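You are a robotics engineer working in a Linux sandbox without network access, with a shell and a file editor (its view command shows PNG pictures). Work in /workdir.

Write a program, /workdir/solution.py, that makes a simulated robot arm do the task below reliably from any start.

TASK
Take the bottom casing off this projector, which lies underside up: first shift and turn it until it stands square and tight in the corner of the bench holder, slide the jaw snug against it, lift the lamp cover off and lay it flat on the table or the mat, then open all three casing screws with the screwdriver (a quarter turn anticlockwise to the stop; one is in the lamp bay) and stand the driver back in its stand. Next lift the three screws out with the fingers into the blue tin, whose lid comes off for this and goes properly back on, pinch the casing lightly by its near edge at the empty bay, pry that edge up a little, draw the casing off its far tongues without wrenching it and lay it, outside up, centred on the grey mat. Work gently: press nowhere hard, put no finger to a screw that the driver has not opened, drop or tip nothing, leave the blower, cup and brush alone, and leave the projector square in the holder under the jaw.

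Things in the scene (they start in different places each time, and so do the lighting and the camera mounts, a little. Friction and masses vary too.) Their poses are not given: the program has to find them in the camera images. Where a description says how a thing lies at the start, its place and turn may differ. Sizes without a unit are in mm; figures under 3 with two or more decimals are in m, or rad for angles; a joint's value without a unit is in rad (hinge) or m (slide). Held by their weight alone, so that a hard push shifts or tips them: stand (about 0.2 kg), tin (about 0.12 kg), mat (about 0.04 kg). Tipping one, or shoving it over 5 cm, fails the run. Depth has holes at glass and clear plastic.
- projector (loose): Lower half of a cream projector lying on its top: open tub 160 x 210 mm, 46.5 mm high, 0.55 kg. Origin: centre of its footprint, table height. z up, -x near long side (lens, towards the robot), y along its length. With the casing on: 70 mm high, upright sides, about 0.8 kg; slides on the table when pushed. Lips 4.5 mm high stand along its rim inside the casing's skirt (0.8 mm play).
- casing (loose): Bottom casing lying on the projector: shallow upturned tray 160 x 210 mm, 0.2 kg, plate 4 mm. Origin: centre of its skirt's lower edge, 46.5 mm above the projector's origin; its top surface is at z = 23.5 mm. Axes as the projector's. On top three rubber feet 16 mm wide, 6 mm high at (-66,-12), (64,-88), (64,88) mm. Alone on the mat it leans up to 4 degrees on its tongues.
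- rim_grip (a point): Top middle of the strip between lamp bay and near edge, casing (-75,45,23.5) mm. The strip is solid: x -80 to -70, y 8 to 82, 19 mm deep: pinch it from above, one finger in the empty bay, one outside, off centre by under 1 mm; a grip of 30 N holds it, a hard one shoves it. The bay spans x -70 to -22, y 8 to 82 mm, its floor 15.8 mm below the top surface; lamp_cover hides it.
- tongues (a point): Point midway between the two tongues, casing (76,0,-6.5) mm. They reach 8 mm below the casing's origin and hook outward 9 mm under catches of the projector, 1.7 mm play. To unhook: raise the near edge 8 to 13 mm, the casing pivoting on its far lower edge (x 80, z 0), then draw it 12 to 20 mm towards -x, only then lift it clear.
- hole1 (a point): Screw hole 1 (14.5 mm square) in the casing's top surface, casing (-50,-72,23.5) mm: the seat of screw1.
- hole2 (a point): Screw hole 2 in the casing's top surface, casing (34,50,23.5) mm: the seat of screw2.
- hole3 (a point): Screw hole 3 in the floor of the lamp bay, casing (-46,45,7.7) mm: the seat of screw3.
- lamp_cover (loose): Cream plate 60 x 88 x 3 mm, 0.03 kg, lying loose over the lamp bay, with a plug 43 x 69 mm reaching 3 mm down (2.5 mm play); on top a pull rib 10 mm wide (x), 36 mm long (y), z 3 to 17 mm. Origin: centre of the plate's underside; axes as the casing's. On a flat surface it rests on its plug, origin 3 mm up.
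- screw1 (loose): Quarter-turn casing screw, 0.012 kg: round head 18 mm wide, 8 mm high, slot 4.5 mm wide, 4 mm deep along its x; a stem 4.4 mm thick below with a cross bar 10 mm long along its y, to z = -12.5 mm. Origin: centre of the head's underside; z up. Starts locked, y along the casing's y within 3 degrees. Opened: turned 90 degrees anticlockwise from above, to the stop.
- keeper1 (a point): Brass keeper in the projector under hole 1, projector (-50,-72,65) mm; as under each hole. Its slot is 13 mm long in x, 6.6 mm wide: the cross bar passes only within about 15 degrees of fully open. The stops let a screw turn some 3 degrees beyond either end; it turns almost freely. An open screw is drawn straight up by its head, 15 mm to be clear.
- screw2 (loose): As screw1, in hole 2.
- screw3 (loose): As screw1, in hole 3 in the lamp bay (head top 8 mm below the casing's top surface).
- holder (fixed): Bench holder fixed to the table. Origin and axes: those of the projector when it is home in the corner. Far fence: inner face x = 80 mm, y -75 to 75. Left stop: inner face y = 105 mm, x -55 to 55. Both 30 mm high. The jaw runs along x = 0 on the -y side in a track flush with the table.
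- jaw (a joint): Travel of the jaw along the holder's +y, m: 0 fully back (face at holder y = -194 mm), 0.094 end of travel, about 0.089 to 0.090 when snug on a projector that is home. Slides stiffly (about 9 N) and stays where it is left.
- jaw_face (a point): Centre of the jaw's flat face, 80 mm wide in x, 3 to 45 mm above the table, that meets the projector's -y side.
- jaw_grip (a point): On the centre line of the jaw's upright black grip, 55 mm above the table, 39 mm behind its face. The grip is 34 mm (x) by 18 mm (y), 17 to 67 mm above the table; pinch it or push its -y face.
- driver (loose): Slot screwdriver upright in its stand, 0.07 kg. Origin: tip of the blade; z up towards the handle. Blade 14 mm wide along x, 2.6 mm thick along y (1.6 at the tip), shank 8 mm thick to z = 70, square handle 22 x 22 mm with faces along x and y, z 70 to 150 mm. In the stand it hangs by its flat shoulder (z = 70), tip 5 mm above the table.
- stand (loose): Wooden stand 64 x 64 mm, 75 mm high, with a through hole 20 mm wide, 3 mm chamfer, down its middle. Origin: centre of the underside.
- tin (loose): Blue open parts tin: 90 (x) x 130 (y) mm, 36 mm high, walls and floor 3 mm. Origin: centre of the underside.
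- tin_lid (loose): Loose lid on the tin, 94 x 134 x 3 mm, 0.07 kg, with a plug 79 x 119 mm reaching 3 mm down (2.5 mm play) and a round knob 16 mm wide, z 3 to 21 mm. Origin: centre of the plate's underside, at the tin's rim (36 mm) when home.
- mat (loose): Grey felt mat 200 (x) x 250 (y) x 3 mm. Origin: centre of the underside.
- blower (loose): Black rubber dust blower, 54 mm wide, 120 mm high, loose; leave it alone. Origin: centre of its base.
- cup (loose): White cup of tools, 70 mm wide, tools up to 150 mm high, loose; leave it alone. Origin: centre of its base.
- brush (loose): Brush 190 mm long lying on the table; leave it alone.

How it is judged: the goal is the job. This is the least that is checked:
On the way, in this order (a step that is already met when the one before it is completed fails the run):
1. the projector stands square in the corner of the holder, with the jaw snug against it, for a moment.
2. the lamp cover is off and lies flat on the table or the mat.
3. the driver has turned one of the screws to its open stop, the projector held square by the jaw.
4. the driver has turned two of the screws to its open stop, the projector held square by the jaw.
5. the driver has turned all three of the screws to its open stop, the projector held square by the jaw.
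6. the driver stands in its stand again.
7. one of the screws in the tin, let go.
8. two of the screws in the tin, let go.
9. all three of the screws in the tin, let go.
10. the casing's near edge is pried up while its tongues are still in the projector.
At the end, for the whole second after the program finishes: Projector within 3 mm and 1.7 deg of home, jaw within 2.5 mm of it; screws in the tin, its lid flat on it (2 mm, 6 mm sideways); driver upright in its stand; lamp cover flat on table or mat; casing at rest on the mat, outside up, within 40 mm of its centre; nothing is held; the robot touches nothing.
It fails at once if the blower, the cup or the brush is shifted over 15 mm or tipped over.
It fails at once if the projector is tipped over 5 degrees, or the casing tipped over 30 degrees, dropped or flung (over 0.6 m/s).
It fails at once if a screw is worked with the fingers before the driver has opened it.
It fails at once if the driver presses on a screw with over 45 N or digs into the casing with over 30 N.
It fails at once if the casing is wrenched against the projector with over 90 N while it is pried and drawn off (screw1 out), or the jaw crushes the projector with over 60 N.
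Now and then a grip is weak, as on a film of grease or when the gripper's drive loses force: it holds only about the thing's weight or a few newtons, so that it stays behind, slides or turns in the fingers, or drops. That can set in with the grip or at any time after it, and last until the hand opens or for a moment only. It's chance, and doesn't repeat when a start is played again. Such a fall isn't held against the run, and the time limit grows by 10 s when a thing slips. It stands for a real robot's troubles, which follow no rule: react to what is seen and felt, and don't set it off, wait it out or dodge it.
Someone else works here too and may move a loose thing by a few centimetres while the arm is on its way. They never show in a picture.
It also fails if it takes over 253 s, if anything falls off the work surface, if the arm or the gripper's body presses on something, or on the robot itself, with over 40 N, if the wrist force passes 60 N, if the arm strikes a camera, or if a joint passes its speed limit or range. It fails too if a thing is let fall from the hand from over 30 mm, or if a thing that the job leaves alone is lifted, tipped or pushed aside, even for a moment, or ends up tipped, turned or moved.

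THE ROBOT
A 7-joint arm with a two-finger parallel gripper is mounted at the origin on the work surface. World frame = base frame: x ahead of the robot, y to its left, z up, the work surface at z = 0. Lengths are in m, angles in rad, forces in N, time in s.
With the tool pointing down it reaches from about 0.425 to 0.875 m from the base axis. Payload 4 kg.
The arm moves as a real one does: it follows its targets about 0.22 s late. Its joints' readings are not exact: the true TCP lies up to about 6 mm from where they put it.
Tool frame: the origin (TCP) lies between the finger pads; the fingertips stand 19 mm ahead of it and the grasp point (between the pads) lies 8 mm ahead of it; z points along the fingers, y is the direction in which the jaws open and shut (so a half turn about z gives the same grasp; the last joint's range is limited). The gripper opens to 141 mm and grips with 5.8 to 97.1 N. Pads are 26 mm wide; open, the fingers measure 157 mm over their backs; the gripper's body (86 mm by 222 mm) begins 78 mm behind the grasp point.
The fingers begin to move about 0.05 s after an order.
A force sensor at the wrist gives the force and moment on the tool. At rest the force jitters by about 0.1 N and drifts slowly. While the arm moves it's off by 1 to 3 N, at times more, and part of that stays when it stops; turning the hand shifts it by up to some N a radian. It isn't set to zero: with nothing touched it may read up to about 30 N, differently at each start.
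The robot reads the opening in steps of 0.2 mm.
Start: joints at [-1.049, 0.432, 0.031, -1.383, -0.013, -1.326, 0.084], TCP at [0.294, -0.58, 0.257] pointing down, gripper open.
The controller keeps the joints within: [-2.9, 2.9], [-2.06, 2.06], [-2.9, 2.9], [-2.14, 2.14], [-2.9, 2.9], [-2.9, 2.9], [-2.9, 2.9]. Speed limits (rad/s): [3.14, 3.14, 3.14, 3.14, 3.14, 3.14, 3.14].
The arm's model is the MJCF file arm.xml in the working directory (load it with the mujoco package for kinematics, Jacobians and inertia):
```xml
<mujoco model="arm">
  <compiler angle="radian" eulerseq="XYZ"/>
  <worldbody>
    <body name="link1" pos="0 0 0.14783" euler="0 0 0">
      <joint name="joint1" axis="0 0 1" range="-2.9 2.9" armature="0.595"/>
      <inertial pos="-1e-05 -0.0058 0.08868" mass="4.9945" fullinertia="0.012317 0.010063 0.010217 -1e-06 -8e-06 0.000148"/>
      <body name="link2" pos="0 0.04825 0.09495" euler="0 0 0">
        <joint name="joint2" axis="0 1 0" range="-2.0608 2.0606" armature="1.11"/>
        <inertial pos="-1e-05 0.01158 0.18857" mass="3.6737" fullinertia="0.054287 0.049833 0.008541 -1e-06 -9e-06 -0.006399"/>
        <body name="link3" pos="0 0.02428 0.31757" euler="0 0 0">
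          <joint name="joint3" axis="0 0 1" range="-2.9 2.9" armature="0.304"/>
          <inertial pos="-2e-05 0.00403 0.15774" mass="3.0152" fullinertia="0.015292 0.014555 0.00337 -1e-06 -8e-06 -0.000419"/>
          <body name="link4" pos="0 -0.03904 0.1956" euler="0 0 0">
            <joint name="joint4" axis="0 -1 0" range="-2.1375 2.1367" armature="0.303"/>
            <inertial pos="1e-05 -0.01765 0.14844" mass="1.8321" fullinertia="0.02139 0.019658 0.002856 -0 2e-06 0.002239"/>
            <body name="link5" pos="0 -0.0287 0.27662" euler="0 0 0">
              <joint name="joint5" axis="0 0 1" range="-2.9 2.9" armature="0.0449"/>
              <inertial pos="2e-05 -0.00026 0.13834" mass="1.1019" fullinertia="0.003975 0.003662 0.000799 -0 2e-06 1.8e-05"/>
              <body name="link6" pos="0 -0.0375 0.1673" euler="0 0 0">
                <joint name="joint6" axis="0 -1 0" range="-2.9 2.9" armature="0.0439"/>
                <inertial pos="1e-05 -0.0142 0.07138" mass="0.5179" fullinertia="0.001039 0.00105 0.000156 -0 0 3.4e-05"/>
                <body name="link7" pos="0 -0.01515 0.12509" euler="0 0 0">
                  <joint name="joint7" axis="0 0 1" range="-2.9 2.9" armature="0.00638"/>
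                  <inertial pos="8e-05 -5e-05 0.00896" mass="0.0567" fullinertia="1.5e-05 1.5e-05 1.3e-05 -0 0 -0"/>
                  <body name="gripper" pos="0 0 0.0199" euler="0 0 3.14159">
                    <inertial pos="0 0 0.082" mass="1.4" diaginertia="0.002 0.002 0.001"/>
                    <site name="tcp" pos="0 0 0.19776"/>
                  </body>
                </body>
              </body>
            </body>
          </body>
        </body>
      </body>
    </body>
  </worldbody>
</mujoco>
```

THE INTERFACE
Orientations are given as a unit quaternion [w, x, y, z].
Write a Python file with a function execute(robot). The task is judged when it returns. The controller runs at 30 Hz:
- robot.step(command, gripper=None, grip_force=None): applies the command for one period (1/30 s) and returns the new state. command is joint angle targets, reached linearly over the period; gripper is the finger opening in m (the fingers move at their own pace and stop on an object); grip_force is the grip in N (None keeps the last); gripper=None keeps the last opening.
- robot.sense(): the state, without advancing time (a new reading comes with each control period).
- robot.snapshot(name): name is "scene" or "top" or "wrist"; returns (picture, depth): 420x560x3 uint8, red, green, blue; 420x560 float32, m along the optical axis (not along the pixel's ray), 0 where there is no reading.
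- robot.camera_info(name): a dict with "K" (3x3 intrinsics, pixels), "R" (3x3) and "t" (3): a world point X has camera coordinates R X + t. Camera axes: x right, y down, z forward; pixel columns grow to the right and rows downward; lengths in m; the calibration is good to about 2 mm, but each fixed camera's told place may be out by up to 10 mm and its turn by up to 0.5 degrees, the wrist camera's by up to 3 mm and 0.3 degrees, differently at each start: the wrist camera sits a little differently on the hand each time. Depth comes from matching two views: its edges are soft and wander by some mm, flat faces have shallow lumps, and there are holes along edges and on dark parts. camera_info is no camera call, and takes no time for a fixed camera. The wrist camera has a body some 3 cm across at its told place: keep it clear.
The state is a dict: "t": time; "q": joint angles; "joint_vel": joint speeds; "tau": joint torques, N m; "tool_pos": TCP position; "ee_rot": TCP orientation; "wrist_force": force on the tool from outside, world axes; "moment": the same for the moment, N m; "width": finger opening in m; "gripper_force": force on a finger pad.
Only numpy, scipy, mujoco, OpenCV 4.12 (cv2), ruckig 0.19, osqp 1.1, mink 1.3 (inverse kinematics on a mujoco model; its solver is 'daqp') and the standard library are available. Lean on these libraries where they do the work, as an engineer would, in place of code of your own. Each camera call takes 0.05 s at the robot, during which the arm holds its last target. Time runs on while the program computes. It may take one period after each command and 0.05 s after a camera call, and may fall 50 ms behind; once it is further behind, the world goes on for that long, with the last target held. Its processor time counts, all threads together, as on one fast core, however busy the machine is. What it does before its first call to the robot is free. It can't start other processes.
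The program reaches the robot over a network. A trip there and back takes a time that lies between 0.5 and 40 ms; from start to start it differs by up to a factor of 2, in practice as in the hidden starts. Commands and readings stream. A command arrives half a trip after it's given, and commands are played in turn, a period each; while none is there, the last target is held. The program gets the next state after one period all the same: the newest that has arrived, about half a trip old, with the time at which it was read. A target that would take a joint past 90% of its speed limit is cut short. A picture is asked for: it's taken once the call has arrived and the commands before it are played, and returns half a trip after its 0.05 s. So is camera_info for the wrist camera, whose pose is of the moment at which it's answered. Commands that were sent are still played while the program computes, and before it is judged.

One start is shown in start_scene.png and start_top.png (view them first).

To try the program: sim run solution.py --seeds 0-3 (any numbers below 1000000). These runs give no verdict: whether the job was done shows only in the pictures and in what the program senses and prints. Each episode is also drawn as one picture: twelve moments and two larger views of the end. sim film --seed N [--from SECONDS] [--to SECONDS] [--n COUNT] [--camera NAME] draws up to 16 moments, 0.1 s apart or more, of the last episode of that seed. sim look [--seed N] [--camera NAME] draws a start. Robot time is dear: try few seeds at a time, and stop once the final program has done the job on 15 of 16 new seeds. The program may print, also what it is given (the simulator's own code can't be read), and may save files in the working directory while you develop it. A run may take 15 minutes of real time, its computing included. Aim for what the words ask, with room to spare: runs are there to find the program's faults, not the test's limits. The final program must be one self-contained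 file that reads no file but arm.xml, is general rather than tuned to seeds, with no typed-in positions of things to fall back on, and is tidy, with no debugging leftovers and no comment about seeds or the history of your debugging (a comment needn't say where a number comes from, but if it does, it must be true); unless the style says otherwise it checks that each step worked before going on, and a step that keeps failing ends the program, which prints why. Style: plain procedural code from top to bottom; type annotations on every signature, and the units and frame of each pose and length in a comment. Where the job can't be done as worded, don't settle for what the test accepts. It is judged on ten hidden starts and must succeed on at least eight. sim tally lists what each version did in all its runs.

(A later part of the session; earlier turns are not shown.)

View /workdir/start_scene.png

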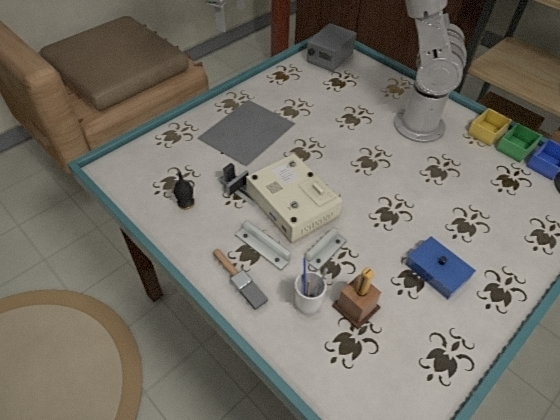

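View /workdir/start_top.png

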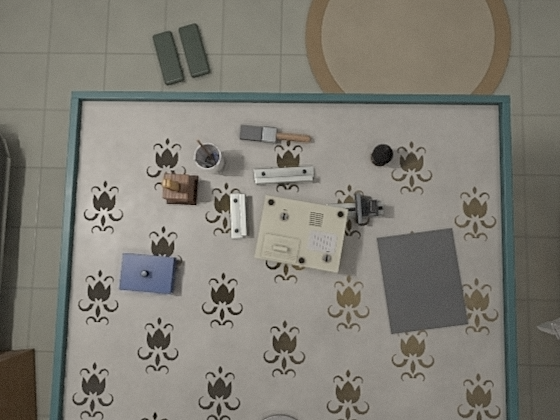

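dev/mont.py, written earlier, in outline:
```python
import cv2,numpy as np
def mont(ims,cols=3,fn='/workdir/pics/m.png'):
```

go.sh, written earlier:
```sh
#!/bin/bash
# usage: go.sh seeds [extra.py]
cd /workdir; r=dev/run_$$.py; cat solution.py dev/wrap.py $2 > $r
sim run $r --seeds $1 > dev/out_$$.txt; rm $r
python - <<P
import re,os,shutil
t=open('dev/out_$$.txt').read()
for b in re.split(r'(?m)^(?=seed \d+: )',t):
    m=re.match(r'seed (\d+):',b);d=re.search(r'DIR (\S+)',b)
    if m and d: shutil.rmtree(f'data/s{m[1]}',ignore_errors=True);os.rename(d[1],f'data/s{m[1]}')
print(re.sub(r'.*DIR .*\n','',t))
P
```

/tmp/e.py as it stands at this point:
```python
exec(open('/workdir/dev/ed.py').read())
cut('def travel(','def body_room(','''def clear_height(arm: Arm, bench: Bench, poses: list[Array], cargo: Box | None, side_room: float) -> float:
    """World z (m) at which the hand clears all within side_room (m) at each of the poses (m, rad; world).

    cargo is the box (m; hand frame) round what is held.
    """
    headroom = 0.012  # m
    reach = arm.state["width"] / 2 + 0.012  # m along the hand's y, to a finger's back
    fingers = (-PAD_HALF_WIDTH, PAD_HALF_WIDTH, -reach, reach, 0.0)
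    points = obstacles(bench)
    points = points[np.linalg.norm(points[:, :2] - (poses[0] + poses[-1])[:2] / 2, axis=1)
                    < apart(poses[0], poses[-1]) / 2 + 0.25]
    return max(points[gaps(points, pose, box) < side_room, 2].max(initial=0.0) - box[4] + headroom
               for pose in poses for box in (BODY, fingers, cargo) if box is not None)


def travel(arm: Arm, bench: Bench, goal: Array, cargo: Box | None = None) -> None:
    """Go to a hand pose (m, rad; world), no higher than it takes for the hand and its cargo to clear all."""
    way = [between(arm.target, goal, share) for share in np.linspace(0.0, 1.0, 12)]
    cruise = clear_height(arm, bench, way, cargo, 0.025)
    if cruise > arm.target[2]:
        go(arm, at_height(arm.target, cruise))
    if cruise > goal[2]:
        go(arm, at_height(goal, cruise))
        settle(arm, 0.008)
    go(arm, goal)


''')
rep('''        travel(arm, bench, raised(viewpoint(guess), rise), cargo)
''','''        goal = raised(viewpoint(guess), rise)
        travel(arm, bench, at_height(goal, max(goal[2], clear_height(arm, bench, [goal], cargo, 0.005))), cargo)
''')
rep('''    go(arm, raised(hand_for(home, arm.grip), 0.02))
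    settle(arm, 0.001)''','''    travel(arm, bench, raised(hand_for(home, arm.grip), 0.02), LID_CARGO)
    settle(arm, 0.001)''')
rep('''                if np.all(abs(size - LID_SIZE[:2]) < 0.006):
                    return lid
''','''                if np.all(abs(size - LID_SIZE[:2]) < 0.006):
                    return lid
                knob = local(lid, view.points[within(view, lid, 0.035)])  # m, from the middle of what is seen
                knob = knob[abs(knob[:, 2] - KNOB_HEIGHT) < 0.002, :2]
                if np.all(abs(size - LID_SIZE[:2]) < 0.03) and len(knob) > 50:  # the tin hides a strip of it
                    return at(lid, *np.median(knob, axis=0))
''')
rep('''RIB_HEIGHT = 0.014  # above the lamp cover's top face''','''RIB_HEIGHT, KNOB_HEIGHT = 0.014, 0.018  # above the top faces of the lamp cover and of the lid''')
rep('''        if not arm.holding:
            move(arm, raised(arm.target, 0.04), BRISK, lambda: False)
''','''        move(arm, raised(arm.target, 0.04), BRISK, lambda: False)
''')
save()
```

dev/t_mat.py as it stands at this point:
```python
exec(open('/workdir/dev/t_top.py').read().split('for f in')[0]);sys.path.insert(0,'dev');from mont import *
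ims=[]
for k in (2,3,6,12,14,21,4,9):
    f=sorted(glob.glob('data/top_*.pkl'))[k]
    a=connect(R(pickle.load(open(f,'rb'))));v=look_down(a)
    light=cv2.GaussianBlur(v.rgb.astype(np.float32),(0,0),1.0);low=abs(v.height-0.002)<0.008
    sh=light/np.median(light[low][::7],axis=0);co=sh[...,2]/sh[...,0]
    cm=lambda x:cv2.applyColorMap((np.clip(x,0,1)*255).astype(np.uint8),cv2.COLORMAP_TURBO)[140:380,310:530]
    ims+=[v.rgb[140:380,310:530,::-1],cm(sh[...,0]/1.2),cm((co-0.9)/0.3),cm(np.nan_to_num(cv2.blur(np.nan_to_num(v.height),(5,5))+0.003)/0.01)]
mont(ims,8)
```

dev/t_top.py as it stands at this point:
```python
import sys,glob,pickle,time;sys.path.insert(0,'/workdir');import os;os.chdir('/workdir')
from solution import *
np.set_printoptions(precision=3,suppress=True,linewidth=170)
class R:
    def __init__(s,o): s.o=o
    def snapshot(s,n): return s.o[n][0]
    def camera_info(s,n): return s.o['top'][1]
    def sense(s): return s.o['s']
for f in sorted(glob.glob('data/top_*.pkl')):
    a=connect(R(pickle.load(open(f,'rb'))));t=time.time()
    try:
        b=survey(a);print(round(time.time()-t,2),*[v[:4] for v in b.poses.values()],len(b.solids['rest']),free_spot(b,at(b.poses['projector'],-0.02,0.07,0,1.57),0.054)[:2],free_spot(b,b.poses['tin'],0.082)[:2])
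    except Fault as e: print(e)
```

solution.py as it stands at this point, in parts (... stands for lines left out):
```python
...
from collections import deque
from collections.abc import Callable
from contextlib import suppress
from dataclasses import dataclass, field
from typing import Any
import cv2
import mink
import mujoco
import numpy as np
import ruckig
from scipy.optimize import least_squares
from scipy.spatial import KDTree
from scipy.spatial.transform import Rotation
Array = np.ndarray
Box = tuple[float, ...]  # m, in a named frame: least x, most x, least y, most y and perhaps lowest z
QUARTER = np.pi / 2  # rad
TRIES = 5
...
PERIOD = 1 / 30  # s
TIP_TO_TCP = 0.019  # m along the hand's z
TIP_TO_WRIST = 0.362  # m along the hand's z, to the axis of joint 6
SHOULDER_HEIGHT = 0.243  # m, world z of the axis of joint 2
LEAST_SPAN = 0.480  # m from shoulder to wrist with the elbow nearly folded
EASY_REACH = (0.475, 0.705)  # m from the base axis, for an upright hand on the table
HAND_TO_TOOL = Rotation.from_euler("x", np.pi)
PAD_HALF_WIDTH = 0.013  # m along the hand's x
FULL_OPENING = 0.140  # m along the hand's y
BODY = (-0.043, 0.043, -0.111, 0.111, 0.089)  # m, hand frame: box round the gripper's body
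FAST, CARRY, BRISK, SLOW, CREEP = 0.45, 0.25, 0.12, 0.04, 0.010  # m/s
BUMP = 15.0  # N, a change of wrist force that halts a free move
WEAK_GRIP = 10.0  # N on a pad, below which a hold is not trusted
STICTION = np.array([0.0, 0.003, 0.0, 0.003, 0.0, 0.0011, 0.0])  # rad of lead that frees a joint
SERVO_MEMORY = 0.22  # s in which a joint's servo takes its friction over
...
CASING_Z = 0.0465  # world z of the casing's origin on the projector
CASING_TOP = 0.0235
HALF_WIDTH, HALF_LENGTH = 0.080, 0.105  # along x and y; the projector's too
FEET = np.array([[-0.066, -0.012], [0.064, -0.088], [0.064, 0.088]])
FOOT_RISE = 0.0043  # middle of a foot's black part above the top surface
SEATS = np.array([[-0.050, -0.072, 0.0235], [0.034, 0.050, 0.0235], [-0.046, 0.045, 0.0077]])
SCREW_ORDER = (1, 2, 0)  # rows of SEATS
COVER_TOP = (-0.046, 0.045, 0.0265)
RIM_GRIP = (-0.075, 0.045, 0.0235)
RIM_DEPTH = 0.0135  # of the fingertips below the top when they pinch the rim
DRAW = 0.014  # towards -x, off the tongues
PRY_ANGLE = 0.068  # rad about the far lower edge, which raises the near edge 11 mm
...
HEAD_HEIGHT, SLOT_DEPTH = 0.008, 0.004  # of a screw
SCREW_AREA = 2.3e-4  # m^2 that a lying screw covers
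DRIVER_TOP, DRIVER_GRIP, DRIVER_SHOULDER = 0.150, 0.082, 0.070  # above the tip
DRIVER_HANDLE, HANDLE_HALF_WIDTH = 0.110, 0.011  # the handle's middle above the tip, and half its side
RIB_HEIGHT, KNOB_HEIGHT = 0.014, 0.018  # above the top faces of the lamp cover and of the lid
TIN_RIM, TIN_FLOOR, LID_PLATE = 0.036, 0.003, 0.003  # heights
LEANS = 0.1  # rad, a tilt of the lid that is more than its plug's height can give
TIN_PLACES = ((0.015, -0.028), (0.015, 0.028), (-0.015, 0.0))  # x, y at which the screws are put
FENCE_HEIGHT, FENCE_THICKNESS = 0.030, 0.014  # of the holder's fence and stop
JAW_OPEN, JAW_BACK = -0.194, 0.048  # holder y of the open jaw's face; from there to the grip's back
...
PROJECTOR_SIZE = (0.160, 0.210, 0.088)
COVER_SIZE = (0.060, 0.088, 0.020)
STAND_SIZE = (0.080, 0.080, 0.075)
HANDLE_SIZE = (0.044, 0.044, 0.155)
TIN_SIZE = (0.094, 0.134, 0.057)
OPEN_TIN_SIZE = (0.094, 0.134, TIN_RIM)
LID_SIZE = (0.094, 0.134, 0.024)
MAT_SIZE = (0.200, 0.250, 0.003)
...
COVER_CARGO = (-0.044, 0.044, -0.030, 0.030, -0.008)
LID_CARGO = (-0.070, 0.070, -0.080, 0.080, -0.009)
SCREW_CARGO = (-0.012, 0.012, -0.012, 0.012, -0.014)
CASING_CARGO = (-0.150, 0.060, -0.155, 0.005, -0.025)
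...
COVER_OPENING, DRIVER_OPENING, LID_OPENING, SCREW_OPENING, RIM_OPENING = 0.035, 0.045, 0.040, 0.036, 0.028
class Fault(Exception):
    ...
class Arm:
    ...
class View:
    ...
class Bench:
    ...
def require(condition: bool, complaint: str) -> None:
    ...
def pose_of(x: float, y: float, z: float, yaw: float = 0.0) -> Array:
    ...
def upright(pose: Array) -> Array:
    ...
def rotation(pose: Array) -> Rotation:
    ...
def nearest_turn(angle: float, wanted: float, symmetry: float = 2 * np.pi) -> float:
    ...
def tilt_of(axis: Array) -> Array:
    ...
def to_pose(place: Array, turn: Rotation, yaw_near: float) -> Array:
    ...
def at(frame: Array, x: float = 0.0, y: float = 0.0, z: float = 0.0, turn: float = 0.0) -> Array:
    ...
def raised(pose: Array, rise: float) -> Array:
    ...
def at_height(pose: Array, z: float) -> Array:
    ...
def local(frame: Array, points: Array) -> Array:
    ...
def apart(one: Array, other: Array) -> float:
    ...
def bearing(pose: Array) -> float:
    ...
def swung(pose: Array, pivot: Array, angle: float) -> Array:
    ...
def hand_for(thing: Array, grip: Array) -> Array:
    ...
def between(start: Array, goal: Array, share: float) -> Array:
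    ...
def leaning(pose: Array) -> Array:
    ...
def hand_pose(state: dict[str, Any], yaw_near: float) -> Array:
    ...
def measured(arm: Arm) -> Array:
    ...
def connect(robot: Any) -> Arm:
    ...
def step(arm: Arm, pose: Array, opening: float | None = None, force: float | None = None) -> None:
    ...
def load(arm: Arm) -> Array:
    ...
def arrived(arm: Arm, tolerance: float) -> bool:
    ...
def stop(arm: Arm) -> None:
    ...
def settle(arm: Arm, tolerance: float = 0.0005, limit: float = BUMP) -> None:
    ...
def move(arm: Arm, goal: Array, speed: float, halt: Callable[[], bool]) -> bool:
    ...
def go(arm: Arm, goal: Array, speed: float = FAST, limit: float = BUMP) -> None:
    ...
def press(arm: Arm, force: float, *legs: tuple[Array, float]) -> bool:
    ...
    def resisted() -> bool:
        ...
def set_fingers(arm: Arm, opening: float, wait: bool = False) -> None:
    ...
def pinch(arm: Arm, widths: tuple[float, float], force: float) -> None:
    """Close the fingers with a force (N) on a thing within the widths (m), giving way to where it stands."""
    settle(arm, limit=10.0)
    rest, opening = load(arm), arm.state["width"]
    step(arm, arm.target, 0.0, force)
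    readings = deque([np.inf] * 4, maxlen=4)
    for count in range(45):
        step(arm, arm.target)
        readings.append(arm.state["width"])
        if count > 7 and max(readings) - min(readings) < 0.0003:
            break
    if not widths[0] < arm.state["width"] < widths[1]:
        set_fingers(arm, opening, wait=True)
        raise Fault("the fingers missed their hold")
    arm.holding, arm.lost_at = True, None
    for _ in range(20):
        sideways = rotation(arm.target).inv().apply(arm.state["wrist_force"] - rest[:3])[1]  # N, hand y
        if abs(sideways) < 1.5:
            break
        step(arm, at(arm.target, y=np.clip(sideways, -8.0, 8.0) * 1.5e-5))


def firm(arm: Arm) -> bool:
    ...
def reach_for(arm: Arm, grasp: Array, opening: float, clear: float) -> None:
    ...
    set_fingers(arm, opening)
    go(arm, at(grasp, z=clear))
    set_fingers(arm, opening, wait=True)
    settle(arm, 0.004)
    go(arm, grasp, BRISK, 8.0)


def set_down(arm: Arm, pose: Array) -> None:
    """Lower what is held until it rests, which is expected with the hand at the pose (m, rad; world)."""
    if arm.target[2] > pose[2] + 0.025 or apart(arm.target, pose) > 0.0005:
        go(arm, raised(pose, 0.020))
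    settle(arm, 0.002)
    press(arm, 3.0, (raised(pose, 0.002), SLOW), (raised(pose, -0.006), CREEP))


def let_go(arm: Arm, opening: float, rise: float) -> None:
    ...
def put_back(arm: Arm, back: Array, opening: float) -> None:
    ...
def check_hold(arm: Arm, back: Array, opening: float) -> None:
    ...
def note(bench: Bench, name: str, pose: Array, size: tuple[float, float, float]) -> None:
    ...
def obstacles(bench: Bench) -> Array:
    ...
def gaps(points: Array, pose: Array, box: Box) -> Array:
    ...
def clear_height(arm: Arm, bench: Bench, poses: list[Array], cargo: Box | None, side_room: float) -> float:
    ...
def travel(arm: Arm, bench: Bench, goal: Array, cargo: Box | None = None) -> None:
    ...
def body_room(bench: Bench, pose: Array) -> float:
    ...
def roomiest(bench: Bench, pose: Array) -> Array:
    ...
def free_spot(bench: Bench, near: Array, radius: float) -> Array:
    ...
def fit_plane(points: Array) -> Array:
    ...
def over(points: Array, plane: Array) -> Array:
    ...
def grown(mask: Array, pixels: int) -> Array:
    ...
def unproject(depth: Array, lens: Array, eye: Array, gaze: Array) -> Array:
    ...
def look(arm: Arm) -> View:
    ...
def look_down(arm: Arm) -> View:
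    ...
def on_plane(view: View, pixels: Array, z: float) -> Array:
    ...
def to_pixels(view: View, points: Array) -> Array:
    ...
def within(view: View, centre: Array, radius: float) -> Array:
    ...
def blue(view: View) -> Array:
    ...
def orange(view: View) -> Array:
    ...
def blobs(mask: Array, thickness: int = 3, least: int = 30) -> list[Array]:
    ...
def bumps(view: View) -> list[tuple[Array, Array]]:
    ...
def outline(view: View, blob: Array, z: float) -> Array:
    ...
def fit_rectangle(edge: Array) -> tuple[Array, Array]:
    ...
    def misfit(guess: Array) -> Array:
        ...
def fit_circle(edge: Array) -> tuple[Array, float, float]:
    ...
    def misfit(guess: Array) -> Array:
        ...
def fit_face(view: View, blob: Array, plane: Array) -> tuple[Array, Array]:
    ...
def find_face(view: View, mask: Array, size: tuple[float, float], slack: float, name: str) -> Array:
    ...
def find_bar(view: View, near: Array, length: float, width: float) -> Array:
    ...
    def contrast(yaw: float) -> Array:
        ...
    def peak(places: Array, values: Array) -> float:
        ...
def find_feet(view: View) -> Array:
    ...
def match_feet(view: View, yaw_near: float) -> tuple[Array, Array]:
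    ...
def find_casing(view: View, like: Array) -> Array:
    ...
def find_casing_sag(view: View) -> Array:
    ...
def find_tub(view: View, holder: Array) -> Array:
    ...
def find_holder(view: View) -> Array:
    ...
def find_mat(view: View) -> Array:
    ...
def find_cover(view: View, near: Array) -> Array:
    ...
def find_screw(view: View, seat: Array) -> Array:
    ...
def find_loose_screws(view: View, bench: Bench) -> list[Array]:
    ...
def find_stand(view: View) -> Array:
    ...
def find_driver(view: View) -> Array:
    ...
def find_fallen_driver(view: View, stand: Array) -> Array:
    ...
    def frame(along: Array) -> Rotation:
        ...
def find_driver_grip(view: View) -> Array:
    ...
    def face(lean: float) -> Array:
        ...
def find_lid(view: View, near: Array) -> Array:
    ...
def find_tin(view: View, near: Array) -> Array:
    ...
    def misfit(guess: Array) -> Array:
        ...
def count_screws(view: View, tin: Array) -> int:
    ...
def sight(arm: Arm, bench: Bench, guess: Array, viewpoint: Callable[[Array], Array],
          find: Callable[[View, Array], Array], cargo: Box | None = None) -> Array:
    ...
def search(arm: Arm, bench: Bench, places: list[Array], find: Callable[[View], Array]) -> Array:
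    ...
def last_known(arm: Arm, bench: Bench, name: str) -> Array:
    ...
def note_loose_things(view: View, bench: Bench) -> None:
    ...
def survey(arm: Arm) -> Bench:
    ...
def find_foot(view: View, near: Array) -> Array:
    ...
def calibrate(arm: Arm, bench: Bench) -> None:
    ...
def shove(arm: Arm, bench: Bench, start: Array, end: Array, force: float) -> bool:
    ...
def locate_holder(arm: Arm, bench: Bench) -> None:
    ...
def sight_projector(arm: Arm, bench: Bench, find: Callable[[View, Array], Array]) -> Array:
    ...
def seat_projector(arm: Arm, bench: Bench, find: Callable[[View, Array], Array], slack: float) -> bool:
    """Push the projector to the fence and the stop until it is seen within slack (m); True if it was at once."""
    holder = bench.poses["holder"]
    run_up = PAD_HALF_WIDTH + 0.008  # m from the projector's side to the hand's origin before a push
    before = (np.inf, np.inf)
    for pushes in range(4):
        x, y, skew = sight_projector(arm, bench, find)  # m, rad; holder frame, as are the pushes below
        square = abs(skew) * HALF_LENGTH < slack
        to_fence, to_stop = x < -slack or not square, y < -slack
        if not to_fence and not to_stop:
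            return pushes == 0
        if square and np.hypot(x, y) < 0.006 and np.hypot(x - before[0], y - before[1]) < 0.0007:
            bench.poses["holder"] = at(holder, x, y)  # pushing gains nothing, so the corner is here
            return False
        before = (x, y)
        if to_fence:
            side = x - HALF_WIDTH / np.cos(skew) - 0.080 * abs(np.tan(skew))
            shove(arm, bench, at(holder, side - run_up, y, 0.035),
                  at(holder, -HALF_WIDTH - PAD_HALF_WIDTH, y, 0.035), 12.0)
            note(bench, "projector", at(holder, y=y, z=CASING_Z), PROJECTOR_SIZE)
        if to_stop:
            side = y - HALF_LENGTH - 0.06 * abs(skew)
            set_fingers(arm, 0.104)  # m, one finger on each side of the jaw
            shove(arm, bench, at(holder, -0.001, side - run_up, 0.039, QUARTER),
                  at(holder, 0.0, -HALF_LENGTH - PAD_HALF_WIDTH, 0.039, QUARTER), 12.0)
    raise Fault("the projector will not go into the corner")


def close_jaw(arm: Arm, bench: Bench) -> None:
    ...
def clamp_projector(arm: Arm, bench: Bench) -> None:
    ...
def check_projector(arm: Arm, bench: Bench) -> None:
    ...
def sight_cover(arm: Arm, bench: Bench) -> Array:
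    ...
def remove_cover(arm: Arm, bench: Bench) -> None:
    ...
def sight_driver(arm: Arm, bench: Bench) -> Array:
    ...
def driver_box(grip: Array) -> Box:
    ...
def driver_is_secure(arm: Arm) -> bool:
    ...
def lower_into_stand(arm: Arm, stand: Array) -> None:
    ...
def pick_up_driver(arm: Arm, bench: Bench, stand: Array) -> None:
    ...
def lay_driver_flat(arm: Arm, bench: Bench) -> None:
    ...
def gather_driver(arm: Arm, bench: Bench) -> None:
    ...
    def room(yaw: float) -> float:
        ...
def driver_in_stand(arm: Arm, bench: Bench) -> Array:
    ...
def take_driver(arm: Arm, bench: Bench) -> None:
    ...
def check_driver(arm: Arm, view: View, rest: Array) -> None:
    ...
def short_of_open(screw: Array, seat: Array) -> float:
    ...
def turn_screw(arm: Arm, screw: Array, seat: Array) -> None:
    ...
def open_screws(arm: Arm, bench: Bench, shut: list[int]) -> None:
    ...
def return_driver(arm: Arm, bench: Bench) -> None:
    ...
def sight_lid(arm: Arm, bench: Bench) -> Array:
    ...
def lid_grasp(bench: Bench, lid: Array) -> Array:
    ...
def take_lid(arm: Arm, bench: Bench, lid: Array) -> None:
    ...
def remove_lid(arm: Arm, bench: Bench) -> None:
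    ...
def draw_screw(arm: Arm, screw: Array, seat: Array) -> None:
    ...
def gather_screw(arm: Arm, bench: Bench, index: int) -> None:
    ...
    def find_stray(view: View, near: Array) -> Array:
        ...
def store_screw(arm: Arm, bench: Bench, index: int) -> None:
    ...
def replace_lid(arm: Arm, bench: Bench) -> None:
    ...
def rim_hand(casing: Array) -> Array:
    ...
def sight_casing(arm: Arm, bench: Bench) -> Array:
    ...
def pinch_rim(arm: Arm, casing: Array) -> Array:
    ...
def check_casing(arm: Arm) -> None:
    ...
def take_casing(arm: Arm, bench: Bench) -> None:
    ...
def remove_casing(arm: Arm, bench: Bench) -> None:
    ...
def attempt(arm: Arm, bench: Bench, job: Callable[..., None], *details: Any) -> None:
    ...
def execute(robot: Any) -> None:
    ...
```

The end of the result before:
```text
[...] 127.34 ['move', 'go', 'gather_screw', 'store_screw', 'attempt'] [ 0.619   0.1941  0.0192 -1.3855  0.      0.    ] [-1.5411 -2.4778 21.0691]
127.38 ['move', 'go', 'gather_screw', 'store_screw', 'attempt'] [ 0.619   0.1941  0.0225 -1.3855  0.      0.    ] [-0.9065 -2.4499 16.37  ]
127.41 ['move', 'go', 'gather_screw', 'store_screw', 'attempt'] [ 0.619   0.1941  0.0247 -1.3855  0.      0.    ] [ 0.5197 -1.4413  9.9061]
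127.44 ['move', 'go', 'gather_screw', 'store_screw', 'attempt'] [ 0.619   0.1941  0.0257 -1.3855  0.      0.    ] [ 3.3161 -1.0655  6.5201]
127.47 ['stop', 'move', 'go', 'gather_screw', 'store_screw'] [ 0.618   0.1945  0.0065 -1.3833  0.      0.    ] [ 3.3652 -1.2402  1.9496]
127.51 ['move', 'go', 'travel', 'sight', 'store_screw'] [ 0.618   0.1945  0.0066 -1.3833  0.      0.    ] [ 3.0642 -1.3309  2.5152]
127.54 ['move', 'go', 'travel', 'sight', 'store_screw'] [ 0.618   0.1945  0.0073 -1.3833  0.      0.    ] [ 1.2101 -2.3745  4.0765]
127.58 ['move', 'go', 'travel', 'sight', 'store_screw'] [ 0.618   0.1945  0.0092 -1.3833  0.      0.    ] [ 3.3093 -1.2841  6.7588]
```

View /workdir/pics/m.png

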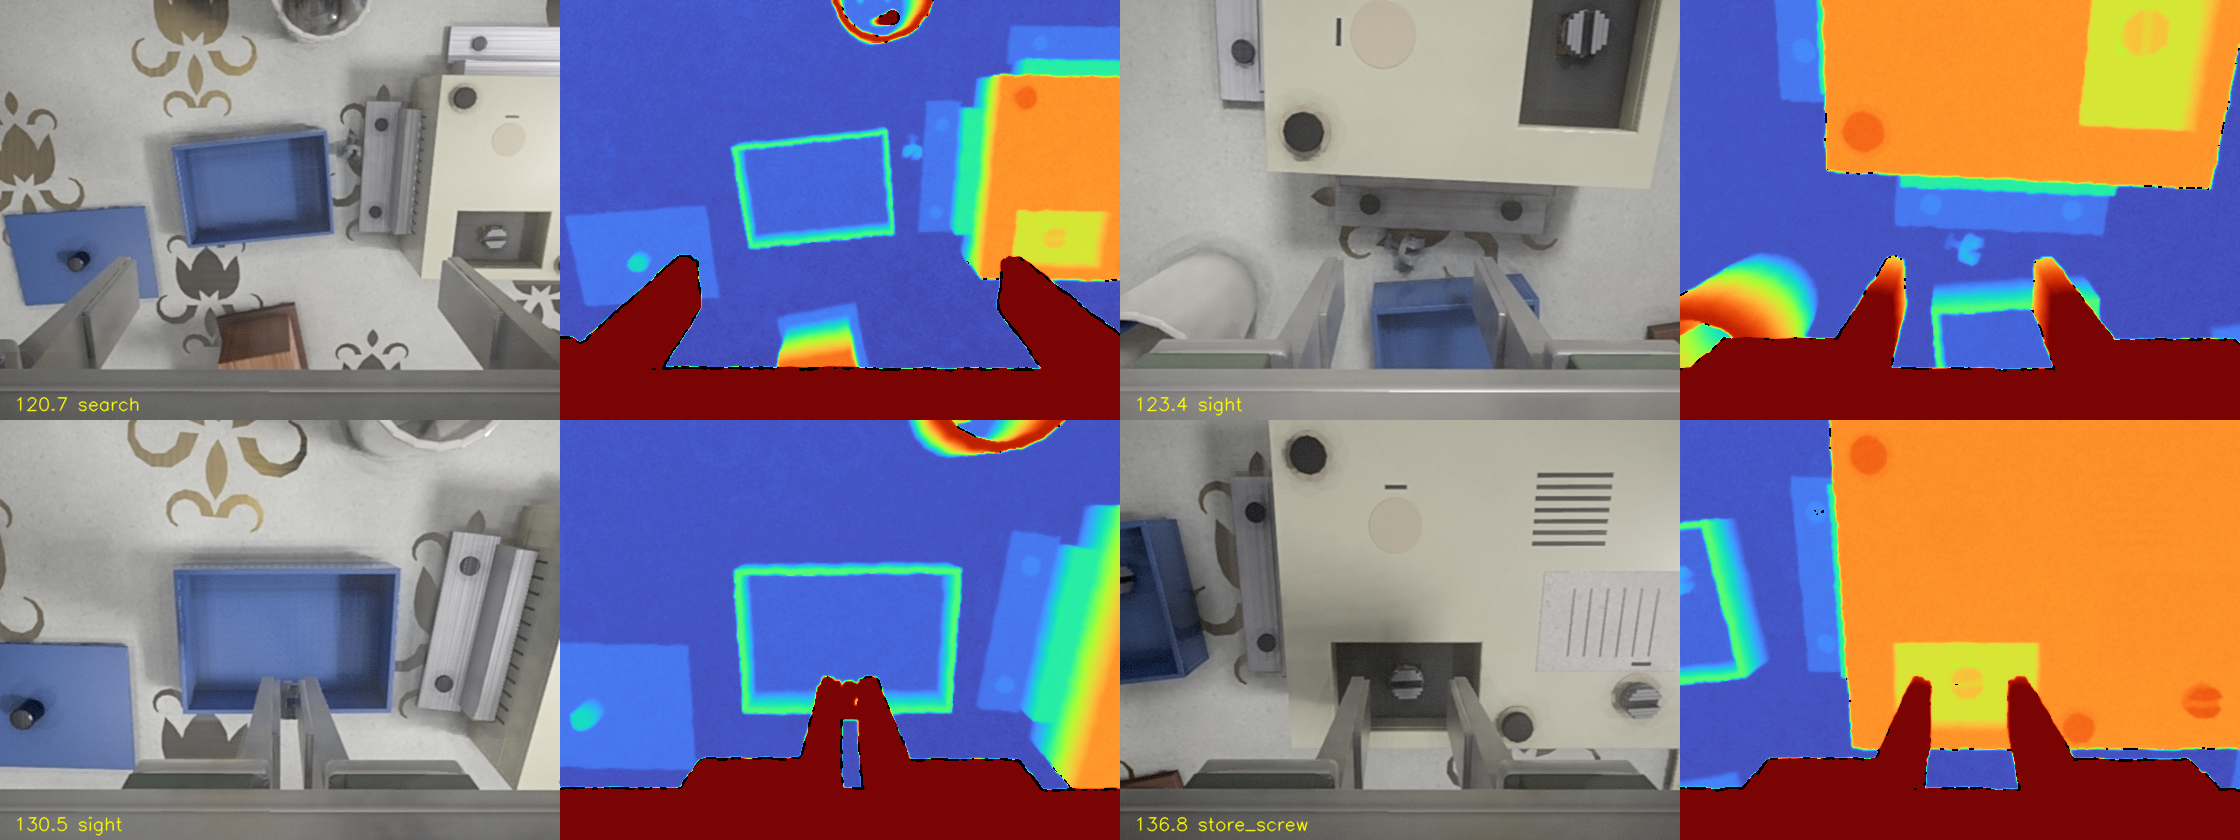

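```bash
cd /workdir && cat > /tmp/e.py <<'E'
exec(open('/workdir/dev/ed.py').read())
rep('''def set_down(''','''def feel_down(arm: Arm, grasp: Array) -> None:
    """Lower the open fingers to a pose (m, rad; world), or to just above whatever they touch first."""
    settle(arm, 0.001)
    if press(arm, 3.0, (grasp, 0.02)):
        go(arm, raised(arm.target, 0.001), SLOW, 30.0)


def set_down(''')
rep('''    settle(arm, 0.001)
    press(arm, 4.0, (grasp, 0.03))
''','''    feel_down(arm, grasp)
''')
rep('''    settle(arm, 0.001)
    press(arm, 4.0, (raised(screw, 0.0015), 0.025))
''','''    feel_down(arm, raised(screw, 0.0015))
''')
rep('''    settle(arm, limit=10.0)
    rest, opening''','''    settle(arm, limit=12.0)
    rest, opening''')
save()
E
python /tmp/e.py; cat > /tmp/t3.py <<'E'
exec(open('/workdir/dev/t_top.py').read().split('for f in sorted')[0])
rows=[]
for f in sorted(glob.glob('data/top_*.pkl')):
    a=connect(R(pickle.load(open(f,'rb'))));b=survey(a);v=look_down(a)
    h=None
    try: h=find_holder(v)
    except Fault:
        try: h=at(find_face(v,abs(v.height-0.03)<0.005,(0.014,0.15),0.012,'f'),-0.087,0,-0.03)
        except Fault: print('no holder');continue
    P=np.vstack([b.solids[k] for k in('rest','handle','stand')])
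    def room(p): return gaps(P[P[:,2]>p[2]+BODY[4]-0.006],p,BODY).min(initial=0.2)*1e3
    c=raised(h,CASING_Z);x,y,_=local(h,b.poses['projector'][:3]);m=b.poses['mat'];m=pose_of(*m[:3],nearest_turn(m[3],bearing(m),np.pi));t=b.poses['tin']
    cas=gaps(P[P[:,2]>0.012],m,(-.08,.08,-.105,.105)).min()*1e3
    rows.append([x*1e3,y*1e3,room(at(h,x-.12,y,.035)),room(at(h,-.093,y,.035)),room(at(h,0,y-.13,.039,QUARTER)),room(at(h,0,-.118,.039,QUARTER)),room(at(h,0,-.263,.048,QUARTER)),room(rim_hand(c)),room(rim_hand(m)),cas,min(room(at(c,*s)) for s in SEATS),room(raised(t,.003)),min(room(at(t,*p,-.022)) for p in TIN_PLACES),room(at(c,*COVER_TOP,QUARTER))])
print('x y | xpush0 xpush1 ypush0 ypush1 jaw rim mat casingonmat seats lid intin cover');print(np.array(rows).round(0))
E
python /tmp/t3.py
```

```text
no holder
x y | xpush0 xpush1 ypush0 ypush1 jaw rim mat casingonmat seats lid intin cover
[[-36. -36. 182. 178.  80.  80. 112. 165. 200.  20.  97.  85.  70. 165.]
 [-54. -41. 200. 175.  28.  81.   0.  97. 138.  25.  86. 106.  91. 159.]
 [-43. -49. 200. 188. 162. 169. 162. 122. 200.  11.  44. 117. 102. 117.]
 [-56. -28. 163. 161.  21.  45.  24. 123. 191.  25.  74.  58.  43. 158.]
 [-58. -40. 200. 162.  38.  38.  97. 140. 200.  42.  67. 152. 137. 140.]
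 [-47. -34. 200. 146.   0.  17.  22.  98. 171.  35.  98.  59.  44. 193.]
 [-39. -56. 200. 199.  40.  62.  40. 157. 188.  63.  84.  89.  74. 157.]
 [-37. -26. 196. 159.  82. 120.   8. 134. 198.  58.  64.  96.  81. 137.]
 [-58. -34. 190. 139.  60.  63.  73. 113. 171.  66.  39. 102.  87. 112.]
 [-37. -54. 177. 177. 115. 146. 111. 146. 200.  26.  78.  48.  33. 146.]
 [-65. -38. 163. 124.  44.  93.   0. 109. 127.  28.  38.  85.  70. 109.]
 [-63. -29. 200. 157.  52.  77.  48. 128. 200.  25.  55. 118. 103. 128.]
 [-35. -36. 200. 160. 140. 160. 134. 107. 200.  29.  32. 164. 149. 105.]
 [-50. -29. 200. 200.  74. 100.  65. 200. 148.  62. 136.  61.  46. 200.]
 [-65. -31. 200. 183. 107. 107. 130. 167. 200.  14.  94.  97.  82. 167.]
 [-69. -29. 126. 129.  41.  78.  17. 121. 176.  24.  87.  76.  61. 122.]
 [-56. -42. 186. 186.  20.  64.  14. 165. 195.  35. 100.  65.  50. 167.]
 [-50. -32. 200. 191.  25.  37.  33. 126. 148.  71. 117.  40.  25. 200.]
 [-45. -27. 190. 188. 134. 136. 138. 184. 180.  60. 117.  71.  56. 184.]
 [-66. -56. 161. 144.   9.  64.   9. 111. 200.  71.  43.  63.  48. 111.]
 [-33. -43. 200. 200.  64.  60. 122. 175. 200.  32. 158.  67.  52. 200.]
 [-33. -21. 200. 167.   9.  10.  50. 152. 200.  59.  79. 148. 133. 152.]
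 [-36. -53. 200. 156.   0.  39.   0. 118. 200.  64. 138. 102.  87. 200.]]
```

```bash
cd /workdir && cat > /tmp/t3.py <<'E'
exec(open('/workdir/dev/t_top.py').read().split('for f in sorted')[0])
sys.path.insert(0,'dev');from mont import *
ims=[]
for k,f in enumerate(sorted(glob.glob('data/top_*.pkl'))):
    a=connect(R(pickle.load(open(f,'rb'))));b=survey(a);v=look_down(a)
    try: h=find_holder(v)
    except Fault:
        try: h=at(find_face(v,abs(v.height-0.03)<0.005,(0.014,0.15),0.012,'f'),-0.087,0,-0.03)
        except Fault: print('no holder',k);continue
    P=b.solids['rest'];P=P[P[:,2]>0.1]
    x,y,_=local(h,b.poses['projector'][:3])
    ps=[at(h,0,yy,.039,QUARTER) for yy in (y-.13,-.118,-.2,-.263)]
    r=min(gaps(P,p,BODY).min() for p in ps)
    if r<0.02:
        im=v.rgb[...,::-1].copy()
        for p in ps:
            c=np.array([at(p,i*.043,j*.111,.089)[:3] for i,j in((1,1),(1,-1),(-1,-1),(-1,1))]);cv2.polylines(im,[to_pixels(v,c).astype(np.int32)],True,(0,0,255),1)
        Q=v.points[v.height>0.085];Q=Q[np.min([gaps(Q,p,BODY) for p in ps],axis=0)<0.02]
        print(k,r,Q[:,2].max(),local(h,Q[Q[:,2].argmax()]));cv2.putText(im,str(k),(5,20),0,.7,(0,255,255));ims.append(im)
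mont(ims,4)
E
python /tmp/t3.py
```

View /workdir/pics/m.png

```text
1 0.0 0.11088573 [ 0.103 -0.252  0.112]
no holder 2
4 0.01979900258450208 0.08642415 [ 0.131 -0.204  0.088]
6 0.0 0.114737995 [ 0.102 -0.187  0.116]
8 0.00813722498927949 0.11298691 [ 0.128 -0.291  0.115]
11 0.0 0.11461918 [ 0.098 -0.26   0.117]
16 0.01722345083816544 0.089826286 [ 0.13  -0.245  0.092]
17 0.014395672766563575 0.08960981 [ 0.13  -0.229  0.092]
20 0.009242610150494573 0.111173876 [ 0.13  -0.233  0.113]
22 0.009435371656747654 0.11756632 [ 0.13  -0.164  0.119]
23 0.0 0.11092822 [ 0.108 -0.211  0.113]
```

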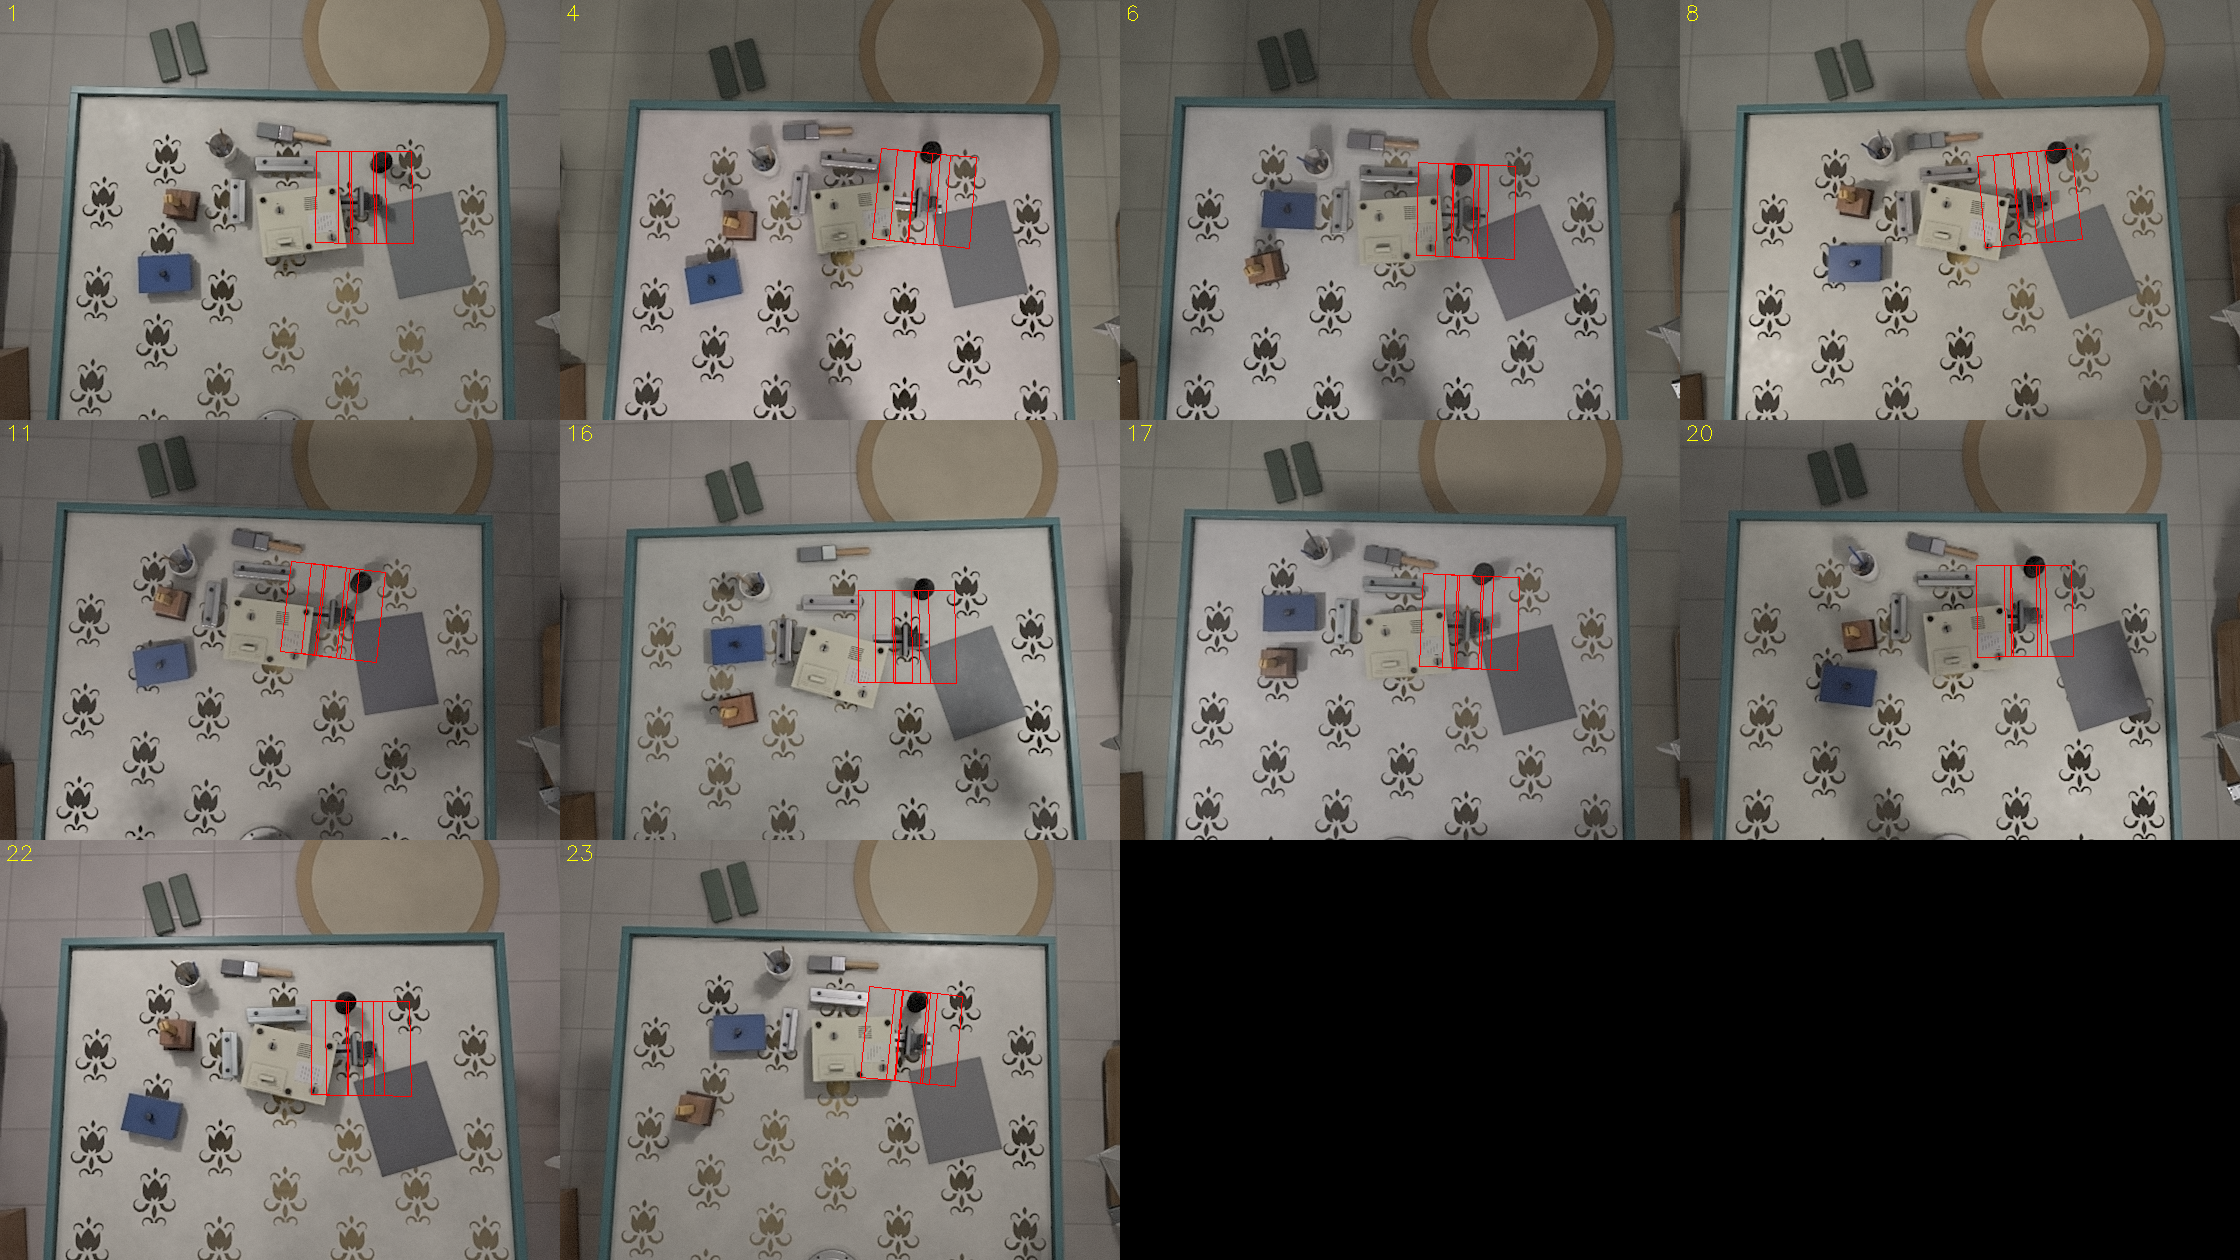

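```bash
cd /workdir && sed -i 's/0\.039, QUARTER/0.042, QUARTER/' solution.py && grep -n "0.042" solution.py
echo "_inject(('replace_lid',0.085),('open_screws',0.05))" > dev/i5.py
(dev/go.sh 10 dev/i3.py > /tmp/o1 &  dev/go.sh 17 > /tmp/o3 & dev/go.sh 19 dev/i5.py > /tmp/o2 & dev/go.sh 23 > /tmp/o4 & wait); cat /tmp/o1 /tmp/o2 /tmp/o3 /tmp/o4
```

```text
1153:            shove(arm, bench, at(holder, -0.001, side - run_up, 0.042, QUARTER),
1154:                  at(holder, 0.0, -HALF_LENGTH - PAD_HALF_WIDTH, 0.042, QUARTER), 12.0)
seed 10: ran (208.73 s, 0.98 s of it while the program computed)
  peaks (forces smoothed over 0.04 s; joint_speed as a share of its limit): {'wrist_N': 23.21, 'joint_speed': 0.73}
  printed:
    [82.5] INJECT ('return_driver', 0.12)
    [84.5] 84 s, return_driver: it slipped out of the fingers
    [166.7] INJECT ('replace_lid', 0.1)
    [167.9] 168 s, replace_lid: it slipped out of the fingers
    [207.1] Done: the casing lies on the mat.
    [207.1] end
seed 10 drawn, picture: /workdir/pics/film_57_10.png
1 run

seed 19: ran (158.72 s, 0.61 s of it while the program computed)
  peaks (forces smoothed over 0.04 s; joint_speed as a share of its limit): {'wrist_N': 23.19, 'joint_speed': 0.73}
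  printed:
    [55.1] INJECT ('open_screws', 0.05)
    [55.9] 56 s, open_screws: it slipped out of the fingers
    [93.7] 94 s, open_screws: the blade does not find the stand's hole
    [105.6] 106 s, open_screws: the fingers missed their hold
    [120.6] 121 s, open_screws: it slipped out of the fingers
    [156.5] 156 s, open_screws: a screw is not to be seen
    [157.1] Stopped: open_screws failed 5 times.
    [157.1] end
seed 19 drawn, picture: /workdir/pics/film_58_19.png
1 run

seed 17: ran (176.8 s, 1.11 s of it while the program computed)
  peaks (forces smoothed over 0.04 s; joint_speed as a share of its limit): {'wrist_N': 22.51, 'joint_speed': 0.73}
  printed:
    [98.7] 99 s, remove_lid: the grip is weak
    [175.1] Done: the casing lies on the mat.
    [175.1] end
seed 17 drawn, picture: /workdir/pics/film_55_17.png
1 run

seed 23: ran (185.82 s, 0.73 s of it while the program computed)
  peaks (forces smoothed over 0.04 s; joint_speed as a share of its limit): {'wrist_N': 22.55, 'joint_speed': 0.73}; upsets: ['mat was moved 27 mm at 0.9 s']
  printed:
    [131.5] 131 s, store_screw: the grip is weak
    [168.0] 168 s, remove_casing: the casing is loose in the fingers
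    [184.1] Done: the casing lies on the mat.
    [184.1] end
seed 23 drawn, picture: /workdir/pics/film_56_23.png
1 run
```

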